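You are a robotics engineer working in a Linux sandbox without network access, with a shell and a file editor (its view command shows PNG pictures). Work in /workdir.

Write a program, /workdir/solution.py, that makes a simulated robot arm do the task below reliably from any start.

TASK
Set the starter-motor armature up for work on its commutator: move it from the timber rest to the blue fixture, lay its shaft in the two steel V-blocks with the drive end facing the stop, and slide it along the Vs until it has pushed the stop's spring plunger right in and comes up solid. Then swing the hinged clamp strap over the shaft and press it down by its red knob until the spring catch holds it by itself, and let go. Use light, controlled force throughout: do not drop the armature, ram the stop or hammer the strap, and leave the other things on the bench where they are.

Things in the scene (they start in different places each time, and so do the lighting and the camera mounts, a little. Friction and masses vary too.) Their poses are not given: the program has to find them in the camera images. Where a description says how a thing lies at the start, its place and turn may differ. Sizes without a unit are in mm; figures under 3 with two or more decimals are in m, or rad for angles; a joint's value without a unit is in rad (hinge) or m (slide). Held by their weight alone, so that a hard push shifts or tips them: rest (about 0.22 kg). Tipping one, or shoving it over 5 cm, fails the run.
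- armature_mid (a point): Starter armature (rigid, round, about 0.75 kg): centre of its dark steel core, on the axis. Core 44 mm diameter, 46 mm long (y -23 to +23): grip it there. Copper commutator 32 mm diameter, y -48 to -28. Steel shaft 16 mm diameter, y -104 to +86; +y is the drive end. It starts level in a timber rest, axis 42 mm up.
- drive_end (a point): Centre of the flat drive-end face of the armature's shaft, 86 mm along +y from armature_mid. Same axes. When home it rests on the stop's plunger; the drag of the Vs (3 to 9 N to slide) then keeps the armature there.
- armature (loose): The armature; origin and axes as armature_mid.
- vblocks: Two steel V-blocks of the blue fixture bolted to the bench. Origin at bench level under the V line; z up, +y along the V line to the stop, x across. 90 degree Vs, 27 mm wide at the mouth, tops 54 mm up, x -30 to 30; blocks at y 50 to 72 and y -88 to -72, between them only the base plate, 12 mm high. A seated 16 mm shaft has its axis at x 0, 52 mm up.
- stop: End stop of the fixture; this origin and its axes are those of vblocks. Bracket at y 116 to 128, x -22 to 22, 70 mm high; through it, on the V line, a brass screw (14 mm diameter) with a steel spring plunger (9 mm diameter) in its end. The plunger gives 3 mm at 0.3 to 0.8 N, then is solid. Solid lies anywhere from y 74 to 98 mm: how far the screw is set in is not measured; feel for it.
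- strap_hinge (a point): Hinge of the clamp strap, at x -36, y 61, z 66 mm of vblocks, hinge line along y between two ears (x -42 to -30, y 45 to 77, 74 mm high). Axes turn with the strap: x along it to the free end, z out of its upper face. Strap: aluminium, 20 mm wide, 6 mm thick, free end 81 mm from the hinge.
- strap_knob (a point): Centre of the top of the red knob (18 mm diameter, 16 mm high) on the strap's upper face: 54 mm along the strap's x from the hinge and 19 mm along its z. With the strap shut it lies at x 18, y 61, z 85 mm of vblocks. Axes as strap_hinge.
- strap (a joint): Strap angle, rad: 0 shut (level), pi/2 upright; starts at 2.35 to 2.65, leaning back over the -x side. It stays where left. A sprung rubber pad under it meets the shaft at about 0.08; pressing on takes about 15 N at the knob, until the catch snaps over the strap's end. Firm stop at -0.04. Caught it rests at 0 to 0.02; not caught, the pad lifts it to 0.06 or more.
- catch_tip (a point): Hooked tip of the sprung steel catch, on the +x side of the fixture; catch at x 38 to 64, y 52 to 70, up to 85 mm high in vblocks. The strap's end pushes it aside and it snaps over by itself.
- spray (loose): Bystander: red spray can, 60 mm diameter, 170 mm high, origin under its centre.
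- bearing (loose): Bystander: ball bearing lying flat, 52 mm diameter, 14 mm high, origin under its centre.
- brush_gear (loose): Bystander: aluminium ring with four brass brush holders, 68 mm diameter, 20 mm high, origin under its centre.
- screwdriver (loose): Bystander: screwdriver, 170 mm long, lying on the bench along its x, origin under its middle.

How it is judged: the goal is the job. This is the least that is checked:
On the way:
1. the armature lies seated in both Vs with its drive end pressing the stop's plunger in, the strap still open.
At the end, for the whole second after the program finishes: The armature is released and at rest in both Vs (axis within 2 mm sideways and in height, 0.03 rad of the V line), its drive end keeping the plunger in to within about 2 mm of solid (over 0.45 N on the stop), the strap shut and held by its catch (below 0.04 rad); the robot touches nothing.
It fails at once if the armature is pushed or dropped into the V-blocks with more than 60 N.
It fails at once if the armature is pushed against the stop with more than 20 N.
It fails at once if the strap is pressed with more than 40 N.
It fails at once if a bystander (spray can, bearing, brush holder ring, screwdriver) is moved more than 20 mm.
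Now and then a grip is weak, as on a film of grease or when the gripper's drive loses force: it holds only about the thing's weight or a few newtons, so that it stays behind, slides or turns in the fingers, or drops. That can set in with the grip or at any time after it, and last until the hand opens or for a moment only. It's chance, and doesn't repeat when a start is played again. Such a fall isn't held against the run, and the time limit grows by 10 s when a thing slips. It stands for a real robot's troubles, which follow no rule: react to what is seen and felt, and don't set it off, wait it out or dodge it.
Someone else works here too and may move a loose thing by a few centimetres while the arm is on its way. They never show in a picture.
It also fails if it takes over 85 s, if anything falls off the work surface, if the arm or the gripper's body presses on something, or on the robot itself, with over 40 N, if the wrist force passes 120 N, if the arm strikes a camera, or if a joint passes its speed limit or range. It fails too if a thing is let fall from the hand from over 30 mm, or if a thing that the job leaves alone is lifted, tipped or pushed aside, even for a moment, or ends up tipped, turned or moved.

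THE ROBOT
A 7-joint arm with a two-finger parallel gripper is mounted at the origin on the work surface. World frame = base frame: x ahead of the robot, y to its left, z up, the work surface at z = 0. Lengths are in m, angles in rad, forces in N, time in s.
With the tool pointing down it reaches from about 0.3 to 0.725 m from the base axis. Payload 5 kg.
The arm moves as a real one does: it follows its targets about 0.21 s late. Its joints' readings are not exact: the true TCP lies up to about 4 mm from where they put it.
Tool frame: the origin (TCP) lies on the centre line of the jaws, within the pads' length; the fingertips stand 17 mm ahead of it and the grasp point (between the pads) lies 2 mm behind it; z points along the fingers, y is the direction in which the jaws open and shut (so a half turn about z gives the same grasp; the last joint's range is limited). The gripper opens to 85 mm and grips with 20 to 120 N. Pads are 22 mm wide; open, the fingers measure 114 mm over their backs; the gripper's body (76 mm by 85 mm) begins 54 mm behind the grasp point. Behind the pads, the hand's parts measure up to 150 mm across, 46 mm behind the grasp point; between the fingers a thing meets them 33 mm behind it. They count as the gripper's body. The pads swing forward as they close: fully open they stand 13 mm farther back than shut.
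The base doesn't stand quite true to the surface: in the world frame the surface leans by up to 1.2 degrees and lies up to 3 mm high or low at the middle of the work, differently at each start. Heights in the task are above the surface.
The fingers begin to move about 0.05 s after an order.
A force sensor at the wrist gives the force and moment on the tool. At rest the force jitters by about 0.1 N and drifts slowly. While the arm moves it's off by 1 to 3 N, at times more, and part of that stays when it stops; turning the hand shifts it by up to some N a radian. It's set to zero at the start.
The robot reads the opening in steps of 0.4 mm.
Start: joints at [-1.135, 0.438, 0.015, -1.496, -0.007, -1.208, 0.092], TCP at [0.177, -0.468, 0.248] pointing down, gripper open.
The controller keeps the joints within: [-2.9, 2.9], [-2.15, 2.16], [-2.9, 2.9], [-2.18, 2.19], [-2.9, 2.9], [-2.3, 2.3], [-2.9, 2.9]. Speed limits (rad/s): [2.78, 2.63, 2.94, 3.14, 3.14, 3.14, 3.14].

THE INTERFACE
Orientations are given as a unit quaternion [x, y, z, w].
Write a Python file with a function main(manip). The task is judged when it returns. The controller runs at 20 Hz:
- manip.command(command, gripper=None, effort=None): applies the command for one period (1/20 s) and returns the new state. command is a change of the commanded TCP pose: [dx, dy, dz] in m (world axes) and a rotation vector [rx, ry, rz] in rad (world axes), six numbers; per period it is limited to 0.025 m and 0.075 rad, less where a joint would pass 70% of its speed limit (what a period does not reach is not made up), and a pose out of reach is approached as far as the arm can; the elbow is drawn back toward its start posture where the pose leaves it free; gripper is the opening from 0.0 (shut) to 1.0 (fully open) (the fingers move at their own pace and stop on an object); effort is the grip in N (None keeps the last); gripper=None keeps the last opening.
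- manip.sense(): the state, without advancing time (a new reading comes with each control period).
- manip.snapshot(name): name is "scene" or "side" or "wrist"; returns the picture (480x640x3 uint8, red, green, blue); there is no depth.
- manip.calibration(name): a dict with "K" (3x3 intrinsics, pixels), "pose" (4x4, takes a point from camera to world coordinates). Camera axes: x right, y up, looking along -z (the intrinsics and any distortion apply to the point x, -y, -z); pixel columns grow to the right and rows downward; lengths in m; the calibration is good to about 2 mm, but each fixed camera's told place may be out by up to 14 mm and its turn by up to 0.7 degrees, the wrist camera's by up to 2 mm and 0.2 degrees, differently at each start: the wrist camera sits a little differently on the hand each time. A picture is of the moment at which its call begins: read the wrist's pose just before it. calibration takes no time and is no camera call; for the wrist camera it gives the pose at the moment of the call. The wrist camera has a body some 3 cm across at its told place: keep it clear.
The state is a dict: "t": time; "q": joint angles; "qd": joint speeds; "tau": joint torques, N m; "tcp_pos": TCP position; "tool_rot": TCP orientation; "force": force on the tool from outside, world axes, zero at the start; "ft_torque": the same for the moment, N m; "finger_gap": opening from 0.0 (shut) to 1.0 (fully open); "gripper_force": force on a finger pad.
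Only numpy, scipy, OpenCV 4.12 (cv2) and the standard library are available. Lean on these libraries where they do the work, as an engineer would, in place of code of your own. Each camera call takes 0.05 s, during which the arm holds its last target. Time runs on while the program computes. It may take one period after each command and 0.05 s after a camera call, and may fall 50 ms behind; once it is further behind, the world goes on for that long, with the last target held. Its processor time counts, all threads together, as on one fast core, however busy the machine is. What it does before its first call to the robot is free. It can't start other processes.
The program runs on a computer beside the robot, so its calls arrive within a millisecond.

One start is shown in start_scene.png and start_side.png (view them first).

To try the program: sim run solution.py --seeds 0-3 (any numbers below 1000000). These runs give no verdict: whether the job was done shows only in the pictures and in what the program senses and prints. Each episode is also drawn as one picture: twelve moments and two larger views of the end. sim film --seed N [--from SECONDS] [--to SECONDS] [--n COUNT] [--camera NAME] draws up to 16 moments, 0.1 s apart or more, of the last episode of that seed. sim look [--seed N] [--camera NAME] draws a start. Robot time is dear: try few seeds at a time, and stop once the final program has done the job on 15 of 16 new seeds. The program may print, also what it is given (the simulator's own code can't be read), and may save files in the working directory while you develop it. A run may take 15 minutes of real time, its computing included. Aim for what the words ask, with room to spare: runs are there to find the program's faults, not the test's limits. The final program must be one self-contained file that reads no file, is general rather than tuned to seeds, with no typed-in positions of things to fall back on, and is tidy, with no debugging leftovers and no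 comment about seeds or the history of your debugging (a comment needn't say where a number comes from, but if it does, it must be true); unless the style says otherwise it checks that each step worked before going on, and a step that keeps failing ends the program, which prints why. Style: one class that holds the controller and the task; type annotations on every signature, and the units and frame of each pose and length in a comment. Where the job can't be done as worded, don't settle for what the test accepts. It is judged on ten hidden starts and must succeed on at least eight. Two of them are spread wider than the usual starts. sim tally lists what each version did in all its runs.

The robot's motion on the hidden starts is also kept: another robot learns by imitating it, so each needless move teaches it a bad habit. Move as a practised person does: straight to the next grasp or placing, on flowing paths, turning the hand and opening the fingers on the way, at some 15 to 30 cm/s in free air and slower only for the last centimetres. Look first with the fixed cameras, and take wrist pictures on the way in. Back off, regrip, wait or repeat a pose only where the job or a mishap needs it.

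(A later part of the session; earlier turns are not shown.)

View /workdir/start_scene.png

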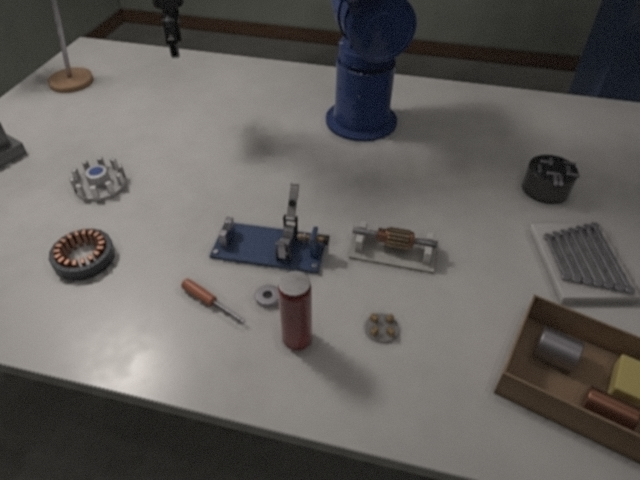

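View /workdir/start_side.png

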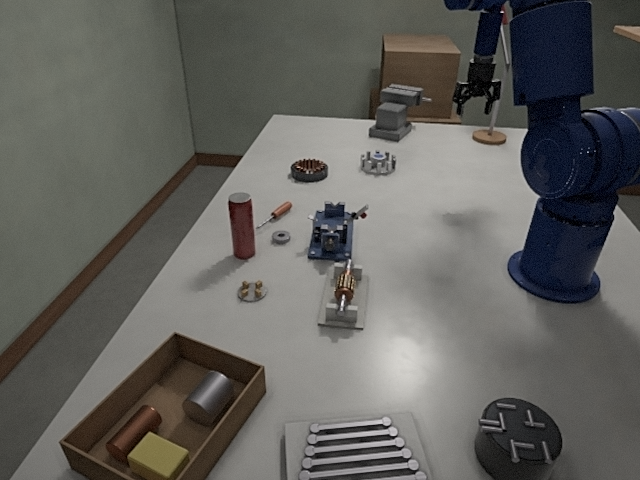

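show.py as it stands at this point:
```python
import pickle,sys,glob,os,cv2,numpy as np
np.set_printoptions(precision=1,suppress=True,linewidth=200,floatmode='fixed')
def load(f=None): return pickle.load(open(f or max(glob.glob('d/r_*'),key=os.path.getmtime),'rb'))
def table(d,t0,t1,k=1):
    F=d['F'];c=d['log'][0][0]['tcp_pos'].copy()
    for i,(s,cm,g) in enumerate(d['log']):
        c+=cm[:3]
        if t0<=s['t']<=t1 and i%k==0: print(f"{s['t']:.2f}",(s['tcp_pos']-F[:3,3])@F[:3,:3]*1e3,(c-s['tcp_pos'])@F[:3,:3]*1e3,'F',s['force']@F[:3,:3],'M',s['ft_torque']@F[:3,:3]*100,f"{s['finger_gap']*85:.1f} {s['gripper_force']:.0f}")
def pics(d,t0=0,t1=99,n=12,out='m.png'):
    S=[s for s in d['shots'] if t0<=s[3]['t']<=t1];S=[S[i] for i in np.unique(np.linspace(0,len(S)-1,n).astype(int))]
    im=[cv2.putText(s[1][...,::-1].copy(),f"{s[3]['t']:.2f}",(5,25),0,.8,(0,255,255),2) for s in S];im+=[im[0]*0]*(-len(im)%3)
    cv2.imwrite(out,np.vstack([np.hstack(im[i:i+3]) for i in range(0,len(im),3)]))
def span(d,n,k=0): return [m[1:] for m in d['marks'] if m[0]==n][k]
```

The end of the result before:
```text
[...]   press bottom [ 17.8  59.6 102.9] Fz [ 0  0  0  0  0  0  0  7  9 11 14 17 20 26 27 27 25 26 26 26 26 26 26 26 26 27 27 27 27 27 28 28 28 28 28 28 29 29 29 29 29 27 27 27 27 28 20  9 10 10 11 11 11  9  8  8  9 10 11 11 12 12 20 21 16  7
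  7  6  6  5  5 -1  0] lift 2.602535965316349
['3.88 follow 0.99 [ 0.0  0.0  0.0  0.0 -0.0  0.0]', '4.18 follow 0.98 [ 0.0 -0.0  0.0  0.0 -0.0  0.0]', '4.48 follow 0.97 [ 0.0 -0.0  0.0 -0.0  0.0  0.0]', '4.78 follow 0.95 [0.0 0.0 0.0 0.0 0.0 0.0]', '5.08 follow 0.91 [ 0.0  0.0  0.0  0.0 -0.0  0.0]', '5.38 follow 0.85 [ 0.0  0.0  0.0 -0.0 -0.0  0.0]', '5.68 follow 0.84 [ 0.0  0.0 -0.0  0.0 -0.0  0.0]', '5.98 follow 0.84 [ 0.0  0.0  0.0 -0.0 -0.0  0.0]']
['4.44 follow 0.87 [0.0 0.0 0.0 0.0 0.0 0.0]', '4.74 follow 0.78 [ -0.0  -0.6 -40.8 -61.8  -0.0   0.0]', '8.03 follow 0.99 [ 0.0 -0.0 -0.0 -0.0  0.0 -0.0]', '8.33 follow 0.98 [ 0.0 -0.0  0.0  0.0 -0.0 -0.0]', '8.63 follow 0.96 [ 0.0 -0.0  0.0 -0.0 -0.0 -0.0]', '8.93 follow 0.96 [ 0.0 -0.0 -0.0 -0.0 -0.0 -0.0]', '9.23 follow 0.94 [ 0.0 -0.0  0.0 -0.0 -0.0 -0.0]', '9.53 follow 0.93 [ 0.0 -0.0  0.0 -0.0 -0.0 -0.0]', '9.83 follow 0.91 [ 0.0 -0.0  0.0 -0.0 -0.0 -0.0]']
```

```bash
cd /workdir && python3 -c "
from show import *
d=load('d/r_6436540854.pkl');table(d,3.8,4.9);print();table(d,7.4,8.5);print('\n'.join(x for x in d['tr'] if 'arm' in x))
for s in d['shots']:
    if s[4] is not None and (s[3]['t']<4.5 or 7.9<s[3]['t']<8.1):print(s[4][:3,3]*1e3)
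pics(d,3.5,8.4,12)
d=load('d/r_6420232533.pkl');table(d,3.2,4.2);a,b=span(d,'push_home');table(d,a+1,b)"
```

View /workdir/m.png

```text
3.84 [  39.2 -256.9   38.8] [-0.3  0.6 -1.8] F [ 0.7 -0.0 -0.3] M [-1.1  1.2  2.2] 67.9 0
3.89 [  39.1 -257.1   38.5] [-0.2  0.9 -1.0] F [ 0.3 -0.2 -0.1] M [ 0.1  1.0 -0.6] 62.0 0
3.94 [  39.0 -257.4   38.4] [-0.1  1.2 -0.4] F [ 0.1 -0.3 -0.0] M [0.7 0.4 1.3] 55.0 0
3.99 [  38.8 -257.6   38.4] [0.1 1.3 0.1] F [ 0.1 -0.6  0.4] M [-0.4 -0.6  0.8] 48.0 0
4.04 [  38.6 -257.2   38.3] [0.3 1.0 0.7] F [ 0.2 -0.3  0.3] M [0.6 0.8 0.6] 45.6 0
4.09 [  38.5 -257.0   38.4] [0.4 0.8 1.2] F [ 4.0 -0.7  0.6] M [ -8.3 -70.5  -2.8] 44.1 2
4.14 [  38.5 -256.9   38.4] [0.4 0.7 1.6] F [ 8.8 -1.8  5.1] M [ -28.8 -151.7   -1.2] 43.3 20
4.24 [  38.2 -256.9   38.4] [0.7 0.7 3.3] F [ 7.2 -1.4  4.2] M [ -25.5 -127.0   -1.2] 43.3 20
4.29 [  38.0 -256.7   38.4] [0.8 0.6 6.1] F [5.1 0.8 1.2] M [ 18.2 -93.2   6.8] 43.3 20
4.34 [  37.9 -256.4   38.3] [0.9 0.4 9.6] F [ 3.5 -0.4  0.8] M [ -6.6 -60.0   4.5] 43.3 20
4.39 [  37.8 -256.2   38.3] [ 0.9  0.2 14.2] F [ 1.7 -1.4 -0.7] M [-22.8 -23.6   4.2] 43.3 20
4.44 [  37.3 -255.8   38.8] [ 1.5 -0.1 19.6] F [ 4.6  1.3 -2.5] M [ 22.2 -75.5   4.9] 43.3 21
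4.54 [  36.2 -255.4   43.9] [ 2.4 -0.2 31.0] F [ 1.9  1.5 -2.8] M [ 18.6 -31.5   3.6] 43.3 21
4.59 [  36.3 -255.5   48.9] [ 2.2  0.1 36.9] F [ 3.1  2.5 -3.5] M [ 27.9 -59.3   3.4] 42.9 21
4.64 [  36.4 -255.6   56.1] [ 2.0  0.8 40.2] F [ 3.0  2.1 -3.4] M [ 29.8 -61.0   3.9] 42.9 21
4.69 [  36.7 -256.0   65.6] [ 1.4  2.6 38.8] F [ 1.2 -0.1  7.6] M [ 2.2 -4.0  1.7] 40.6 19
4.74 [  37.3 -256.4   76.1] [ 0.4  5.2 33.7] F [-1.8 -0.6 -0.1] M [-1.4  0.2 -1.9] 33.2 0
4.84 [  38.8 -256.0   95.2] [-0.7 -0.2 -7.7] F [-0.6 -0.3  1.1] M [ 1.0  4.2 -1.4] 17.2 0
4.89 [  40.3 -255.5  100.8] [ -2.2  -1.0 -14.4] F [-0.2 -0.0  2.3] M [-0.4 -0.8  1.6] 9.0 0

7.43 [  37.7 -255.7   38.2] [-0.3 -0.6 -2.1] F [ 0.2  0.3 -0.1] M [0.6 0.9 0.0] 67.9 0
7.48 [  37.8 -256.0   37.7] [-0.4 -0.3 -1.2] F [ 0.0  0.4 -0.1] M [-1.9  1.6 -2.4] 62.0 0
7.53 [  37.8 -256.3   37.5] [-0.4 -0.0 -0.5] F [ 0.1  0.3 -0.1] M [-1.4  1.0  0.4] 55.0 0
7.58 [  37.7 -256.5   37.6] [-0.3  0.2 -0.0] F [0.1 0.1 0.1] M [-0.2  0.6 -0.1] 48.0 0
7.63 [  37.7 -256.7   37.6] [-0.3  0.4  0.5] F [0.0 0.2 0.4] M [-0.8  0.9  0.3] 45.6 0
7.68 [  37.5 -256.9   37.6] [-0.1  0.6  0.9] F [-5.4  0.2  2.6] M [ -0.8 100.7  -6.0] 44.1 3
7.73 [  37.5 -257.0   37.7] [-0.1  0.8  1.4] F [-5.4  4.3  7.2] M [67.0 94.0 -1.1] 43.3 19
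7.83 [  37.5 -257.0   37.7] [-0.1  0.8  3.1] F [-4.8  1.3  5.0] M [15.5 85.0 -2.1] 43.3 20
7.88 [  37.4 -257.0   37.7] [-0.1  0.8  5.8] F [-4.1  2.0  4.1] M [32.9 73.3 -3.0] 43.3 20
7.93 [  37.4 -257.0   37.7] [-0.1  0.9  9.3] F [-3.9  1.4  3.7] M [21.6 68.7 -3.9] 43.3 20
7.98 [  37.4 -257.0   37.7] [-0.1  0.9 13.8] F [1.2 1.0 1.4] M [ 13.9 -19.1  -1.3] 43.3 20
8.03 [  36.5 -257.0   38.0] [ 0.8  1.0 19.3] F [ 2.7  0.4 -9.3] M [  8.8 -32.8   0.0] 43.3 22
8.13 [  32.9 -256.4   42.6] [ 4.2  0.7 31.3] F [ 0.1  0.6 -9.9] M [ 4.4  4.0 -0.4] 43.3 22
8.18 [  32.5 -256.3   47.4] [ 4.5  0.8 37.5] F [  0.2   0.1 -10.0] M [ 6.1  0.1 -0.2] 43.3 22
8.23 [  32.6 -256.4   54.6] [ 4.3  1.5 40.9] F [-0.1 -0.6 -9.7] M [ 4.3  6.7 -1.0] 43.3 22
8.28 [  33.6 -256.7   64.2] [ 3.1  3.0 39.6] F [ 0.1  0.7 -9.2] M [ 3.6  3.9 -0.8] 43.3 22
8.33 [  34.9 -257.1   74.9] [ 1.3  5.6 34.6] F [ 0.3  0.2 -8.2] M [ 3.6 -2.1 -1.1] 43.3 22
8.43 [  36.5 -257.3   94.3] [-1.6 13.4 21.9] F [ 0.5 -0.7 -6.7] M [-4.3 -3.2 -0.5] 43.3 22
8.48 [  36.7 -256.3  101.5] [-2.8 18.6 16.5] F [ 0.3 -1.6 -7.9] M [-14.8  -1.6   2.3] 43.3 22
2.49 arm [ 607.4 -100.5   39.1    0.0    0.0  431.8] rel [  32.9 -247.5   39.1    0.0    0.0  431.8]
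2.79 arm [607.8 -98.6  36.1   0.0   0.0 438.6] rel [  33.3 -245.6   36.1    0.0    0.0  438.6]
3.09 arm [607.9 -97.6  33.8   0.0   0.0 441.7] rel [  33.4 -244.6   33.8    0.0    0.0  441.7]
3.39 arm [608.0 -97.4  32.5   0.0   0.0 437.5] rel [  33.5 -244.4   32.5    0.0    0.0  437.5]
5.99 arm [606.4 -97.2  31.2   0.0   0.0 438.3] rel [  31.9 -244.2   31.2    0.0    0.0  438.3]
6.22 arm [606.4 -97.2  31.0   0.0   0.0 438.5] rel [  31.9 -244.2   31.0    0.0    0.0  438.5]
6.53 arm [606.4 -97.1  30.8   0.0   0.0 438.8] rel [  31.9 -244.1   30.8    0.0    0.0  438.8]
6.83 arm [606.3 -97.4  31.4   0.0   0.0 437.7] rel [  31.8 -244.4   31.4    0.0    0.0  437.7]
7.13 arm [606.5 -97.6  32.2   0.0   0.0 433.5] rel [  32.0 -244.6   32.2    0.0    0.0  433.5]
11.88 arm [575.6 131.9  46.1   0.0   0.0 -14.6] rel [  0.8 -19.4  52.0 -11.6  -7.8 -11.0]
[-9.5 -0.4 -3.7]
[-9.5 -0.6 -4.1]
3.23 [ -81.5 -326.2   38.4] [-0.2  0.2 -3.9] F [ 0.3 -0.2  0.2] M [ 0.9  1.6 -0.2] 67.9 0
3.28 [ -81.3 -326.0   37.3] [-0.4 -0.0 -2.4] F [-0.1  0.0  0.2] M [ 0.2  1.8 -0.4] 67.9 0
3.33 [ -81.1 -325.8   36.8] [-0.6 -0.2 -1.3] F [-0.1 -0.1  0.0] M [ 0.4  0.2 -0.3] 62.0 0
3.38 [ -80.9 -325.6   36.6] [-0.8 -0.4 -0.6] F [-0.0 -0.5  0.1] M [-0.3  0.3 -0.3] 55.0 0
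3.43 [ -80.8 -325.4   36.4] [-0.9 -0.6  0.0] F [-0.1 -0.4 -0.0] M [-0.3  1.0 -1.0] 48.0 0
3.48 [ -80.7 -325.1   36.3] [-1.0 -0.9  0.6] F [ 0.2 -0.2 -0.1] M [ 0.8 -0.4  0.7] 45.6 0
3.53 [ -80.7 -324.8   36.2] [-1.1 -1.1  1.3] F [-2.1  0.0  1.2] M [ 7.5 40.4  1.7] 44.1 1
3.58 [ -80.8 -324.7   36.1] [-1.0 -1.2  1.8] F [-4.8  1.8 14.2] M [31.8 82.5 -0.4] 43.3 19
3.68 [ -80.7 -324.8   36.1] [-1.0 -1.2  3.6] F [-6.9  5.8 19.5] M [104.2 119.6   3.8] 43.3 20
3.73 [ -80.7 -324.8   36.0] [-1.1 -1.1  6.4] F [-8.4  7.0 22.1] M [126.5 145.3   3.9] 43.3 20
3.78 [ -80.7 -324.8   36.0] [-1.1 -1.0  9.9] F [-10.0   8.2  24.3] M [146.8 173.5   3.0] 43.3 20
3.83 [ -80.7 -324.8   36.2] [-1.1 -1.0 14.3] F [-4.4  2.7  6.4] M [52.6 77.6  3.2] 43.3 19
3.88 [ -80.6 -324.6   36.9] [-1.3 -1.1 19.4] F [ 0.9 -1.0 -7.4] M [ -1.8 -11.5  -0.7] 43.3 21
3.98 [ -82.6 -323.2   41.8] [ 0.5 -2.2 31.0] F [ 0.6 -0.4 -8.1] M [ 4.9 -1.8  1.0] 43.3 21
4.03 [ -83.8 -322.8   46.4] [ 1.6 -2.4 37.2] F [ 1.1 -0.8 -8.8] M [ 1.9 -7.5  0.4] 43.3 21
4.08 [ -85.5 -322.3   52.8] [ 3.3 -2.1 40.7] F [ 0.0 -1.1 -8.8] M [7.9 7.2 0.4] 43.3 21
4.13 [ -86.1 -322.4   61.5] [ 4.3 -0.5 39.3] F [-1.0 -0.4 -8.2] M [ 7.0 10.1 -0.3] 43.3 21
4.18 [ -85.2 -323.0   71.5] [ 4.1  2.5 34.4] F [-1.0 -0.8 -6.1] M [0.5 0.7 1.4] 43.3 21
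10.03 [   1.3 -134.9   67.8] [0.4 2.1 0.4] F [-0.2 -0.3 -0.1] M [-0.0 -1.1 -0.9] 0.0 0
10.08 [   1.3 -134.5   67.8] [0.4 2.0 0.5] F [-0.1 -0.4  0.1] M [-1.5 -0.4 -1.0] 0.0 0
10.13 [   1.3 -134.1   67.7] [0.4 2.0 0.5] F [-0.0 -2.6  0.2] M [-47.2  -1.6  -3.3] 0.0 1
10.18 [   1.3 -134.0   67.8] [0.4 2.3 0.5] F [ 0.1 -5.0 -0.6] M [-91.2  -3.8  -2.0] 0.0 2
10.23 [   1.2 -134.0   67.8] [0.4 2.8 0.5] F [ 0.7 -4.3 -1.4] M [-80.4 -11.4  -1.5] 0.0 2
10.28 [   1.2 -133.9   67.8] [0.5 3.0 0.5] F [ 0.7 -6.1 -1.2] M [-112.4  -15.5   -3.7] 0.0 3
10.33 [   1.2 -133.5   67.8] [0.5 3.0 0.5] F [ 1.1 -6.4 -0.6] M [-119.6  -16.4   -0.9] 0.0 3
10.38 [   1.2 -133.2   67.8] [0.5 3.1 0.5] F [ 0.9 -6.5 -0.5] M [-122.9  -17.2   -1.5] 0.0 3
10.43 [   1.2 -132.8   67.8] [0.5 3.1 0.6] F [ 1.0 -6.8 -0.3] M [-128.0  -17.5   -3.0] 0.0 3
10.48 [   1.2 -132.5   67.8] [0.5 3.2 0.6] F [ 1.0 -7.2 -0.1] M [-134.3  -16.6   -1.9] 0.0 4
10.53 [   1.2 -132.1   67.8] [0.5 3.3 0.6] F [ 0.9 -7.6  0.2] M [-138.8  -19.3   -2.5] 0.0 4
10.58 [   1.2 -131.8   67.7] [0.5 3.3 0.7] F [ 1.1 -7.8  0.7] M [-142.9  -18.8   -2.0] 0.0 4
10.63 [   1.2 -131.5   67.7] [0.5 3.4 0.7] F [ 1.2 -8.2  0.9] M [-148.0  -20.0   -4.1] 0.0 4
10.68 [   1.2 -131.2   67.7] [0.5 3.5 0.7] F [ 1.1 -8.4  1.0] M [-153.3  -22.1   -2.6] 0.0 4
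10.73 [   1.2 -130.9   67.7] [0.6 3.6 0.8] F [ 1.2 -8.8  1.5] M [-158.6  -20.8   -2.5] 0.0 4
10.78 [   1.1 -130.6   67.7] [0.6 3.7 0.9] F [ 1.1 -9.0  1.7] M [-161.2  -20.2   -2.3] 0.0 4
10.83 [   1.1 -130.2   67.7] [0.6 3.8 1.1] F [ 1.2 -9.1  1.9] M [-167.6  -23.0   -4.1] 0.0 4
10.88 [   1.1 -129.9   67.7] [0.6 3.8 1.2] F [ 1.4 -9.3  2.2] M [-171.2  -25.4   -1.9] 0.0 5
10.93 [   1.1 -129.6   67.7] [0.6 3.9 1.4] F [ 1.5 -9.5  2.2] M [-174.5  -27.9   -2.4] 0.0 5
10.98 [   1.1 -129.2   67.7] [0.6 3.9 1.5] F [ 1.4 -9.6  2.4] M [-177.1  -26.2   -2.3] 0.0 5
11.03 [   1.1 -128.8   67.7] [0.7 3.9 1.7] F [ 1.4 -9.9  2.6] M [-179.3  -25.7   -2.1] 0.0 5
11.08 [   1.1 -128.5   67.7] [0.7 4.0 1.8] F [  1.3 -10.0   2.6] M [-182.3  -26.6   -3.2] 0.0 5
11.13 [   1.1 -128.1   67.7] [0.7 4.0 2.0] F [  1.2 -10.1   2.8] M [-183.3  -25.9   -2.4] 0.0 5
11.18 [   1.1 -127.7   67.7] [0.7 4.1 2.1] F [  1.2 -10.5   2.8] M [-188.3  -23.2   -3.5] 0.0 5
11.23 [   1.1 -127.4   67.7] [0.7 4.1 2.3] F [  1.1 -10.4   2.8] M [-189.7  -21.0   -2.4] 0.0 5
11.28 [   1.1 -127.0   67.7] [0.7 4.1 2.4] F [  1.0 -10.6   3.0] M [-193.3  -19.9   -3.4] 0.0 5
11.33 [   1.1 -126.7   67.7] [0.7 4.2 2.6] F [  1.0 -10.6   3.3] M [-196.7  -19.4   -1.0] 0.0 5
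11.38 [   1.1 -126.3   67.7] [0.7 4.3 2.7] F [  1.1 -11.3   3.4] M [-204.0  -20.2   -3.9] 0.0 6
11.43 [   1.1 -126.0   67.7] [0.7 4.3 2.9] F [  1.1 -11.2   3.5] M [-207.2  -21.1   -3.4] 0.0 6
11.48 [   1.1 -125.7   67.7] [0.8 4.4 3.0] F [  1.0 -11.7   3.9] M [-211.7  -20.3   -2.8] 0.0 6
11.53 [   1.1 -125.2   67.7] [0.7 4.4 3.1] F [ 0.5 -9.5  1.7] M [-174.0  -13.1   -1.8] 0.0 5
11.58 [   1.1 -124.4   67.9] [0.7 3.9 3.1] F [ 0.4 -6.6 -1.1] M [-121.2   -6.7   -1.8] 0.0 3
11.63 [   1.1 -123.5   67.9] [0.8 3.4 3.1] F [ 0.4 -7.1 -2.4] M [-130.0   -6.4   -1.7] 0.0 3
11.68 [   1.1 -123.0   68.0] [0.7 3.3 3.0] F [ -0.0 -14.5  -2.9] M [-276.2   -3.4   -3.4] 0.0 7
11.73 [   1.1 -123.0   68.2] [ 0.8 -2.7  2.8] F [  0.1 -15.0  -3.0] M [-285.5   -3.0   -2.4] 0.0 7
11.78 [   1.0 -123.2   68.3] [ 0.8 -4.0  2.8] F [ 0.1 -5.4 -3.2] M [-99.0  -0.1  -0.7] 0.0 3
11.83 [   1.0 -123.2   68.3] [ 0.8 -5.5  2.8] F [ 0.0 -5.2 -3.2] M [-97.7  -2.2  -1.6] 0.0 2
11.88 [   1.0 -123.2   68.3] [ 0.8 -7.0  2.8] F [ 0.1 -5.4 -3.1] M [-98.0  -3.4  -0.7] 0.0 2
11.93 [   0.9 -123.3   68.3] [ 0.9 -8.4  2.8] F [ 0.7 -2.3 -1.4] M [-40.0 -11.9  -2.3] 0.0 1
11.98 [   0.7 -124.0   68.2] [ 1.1 -9.2  2.9] F [-0.2  0.4 -0.5] M [ 2.1 -0.9 -0.1] 0.0 0
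```

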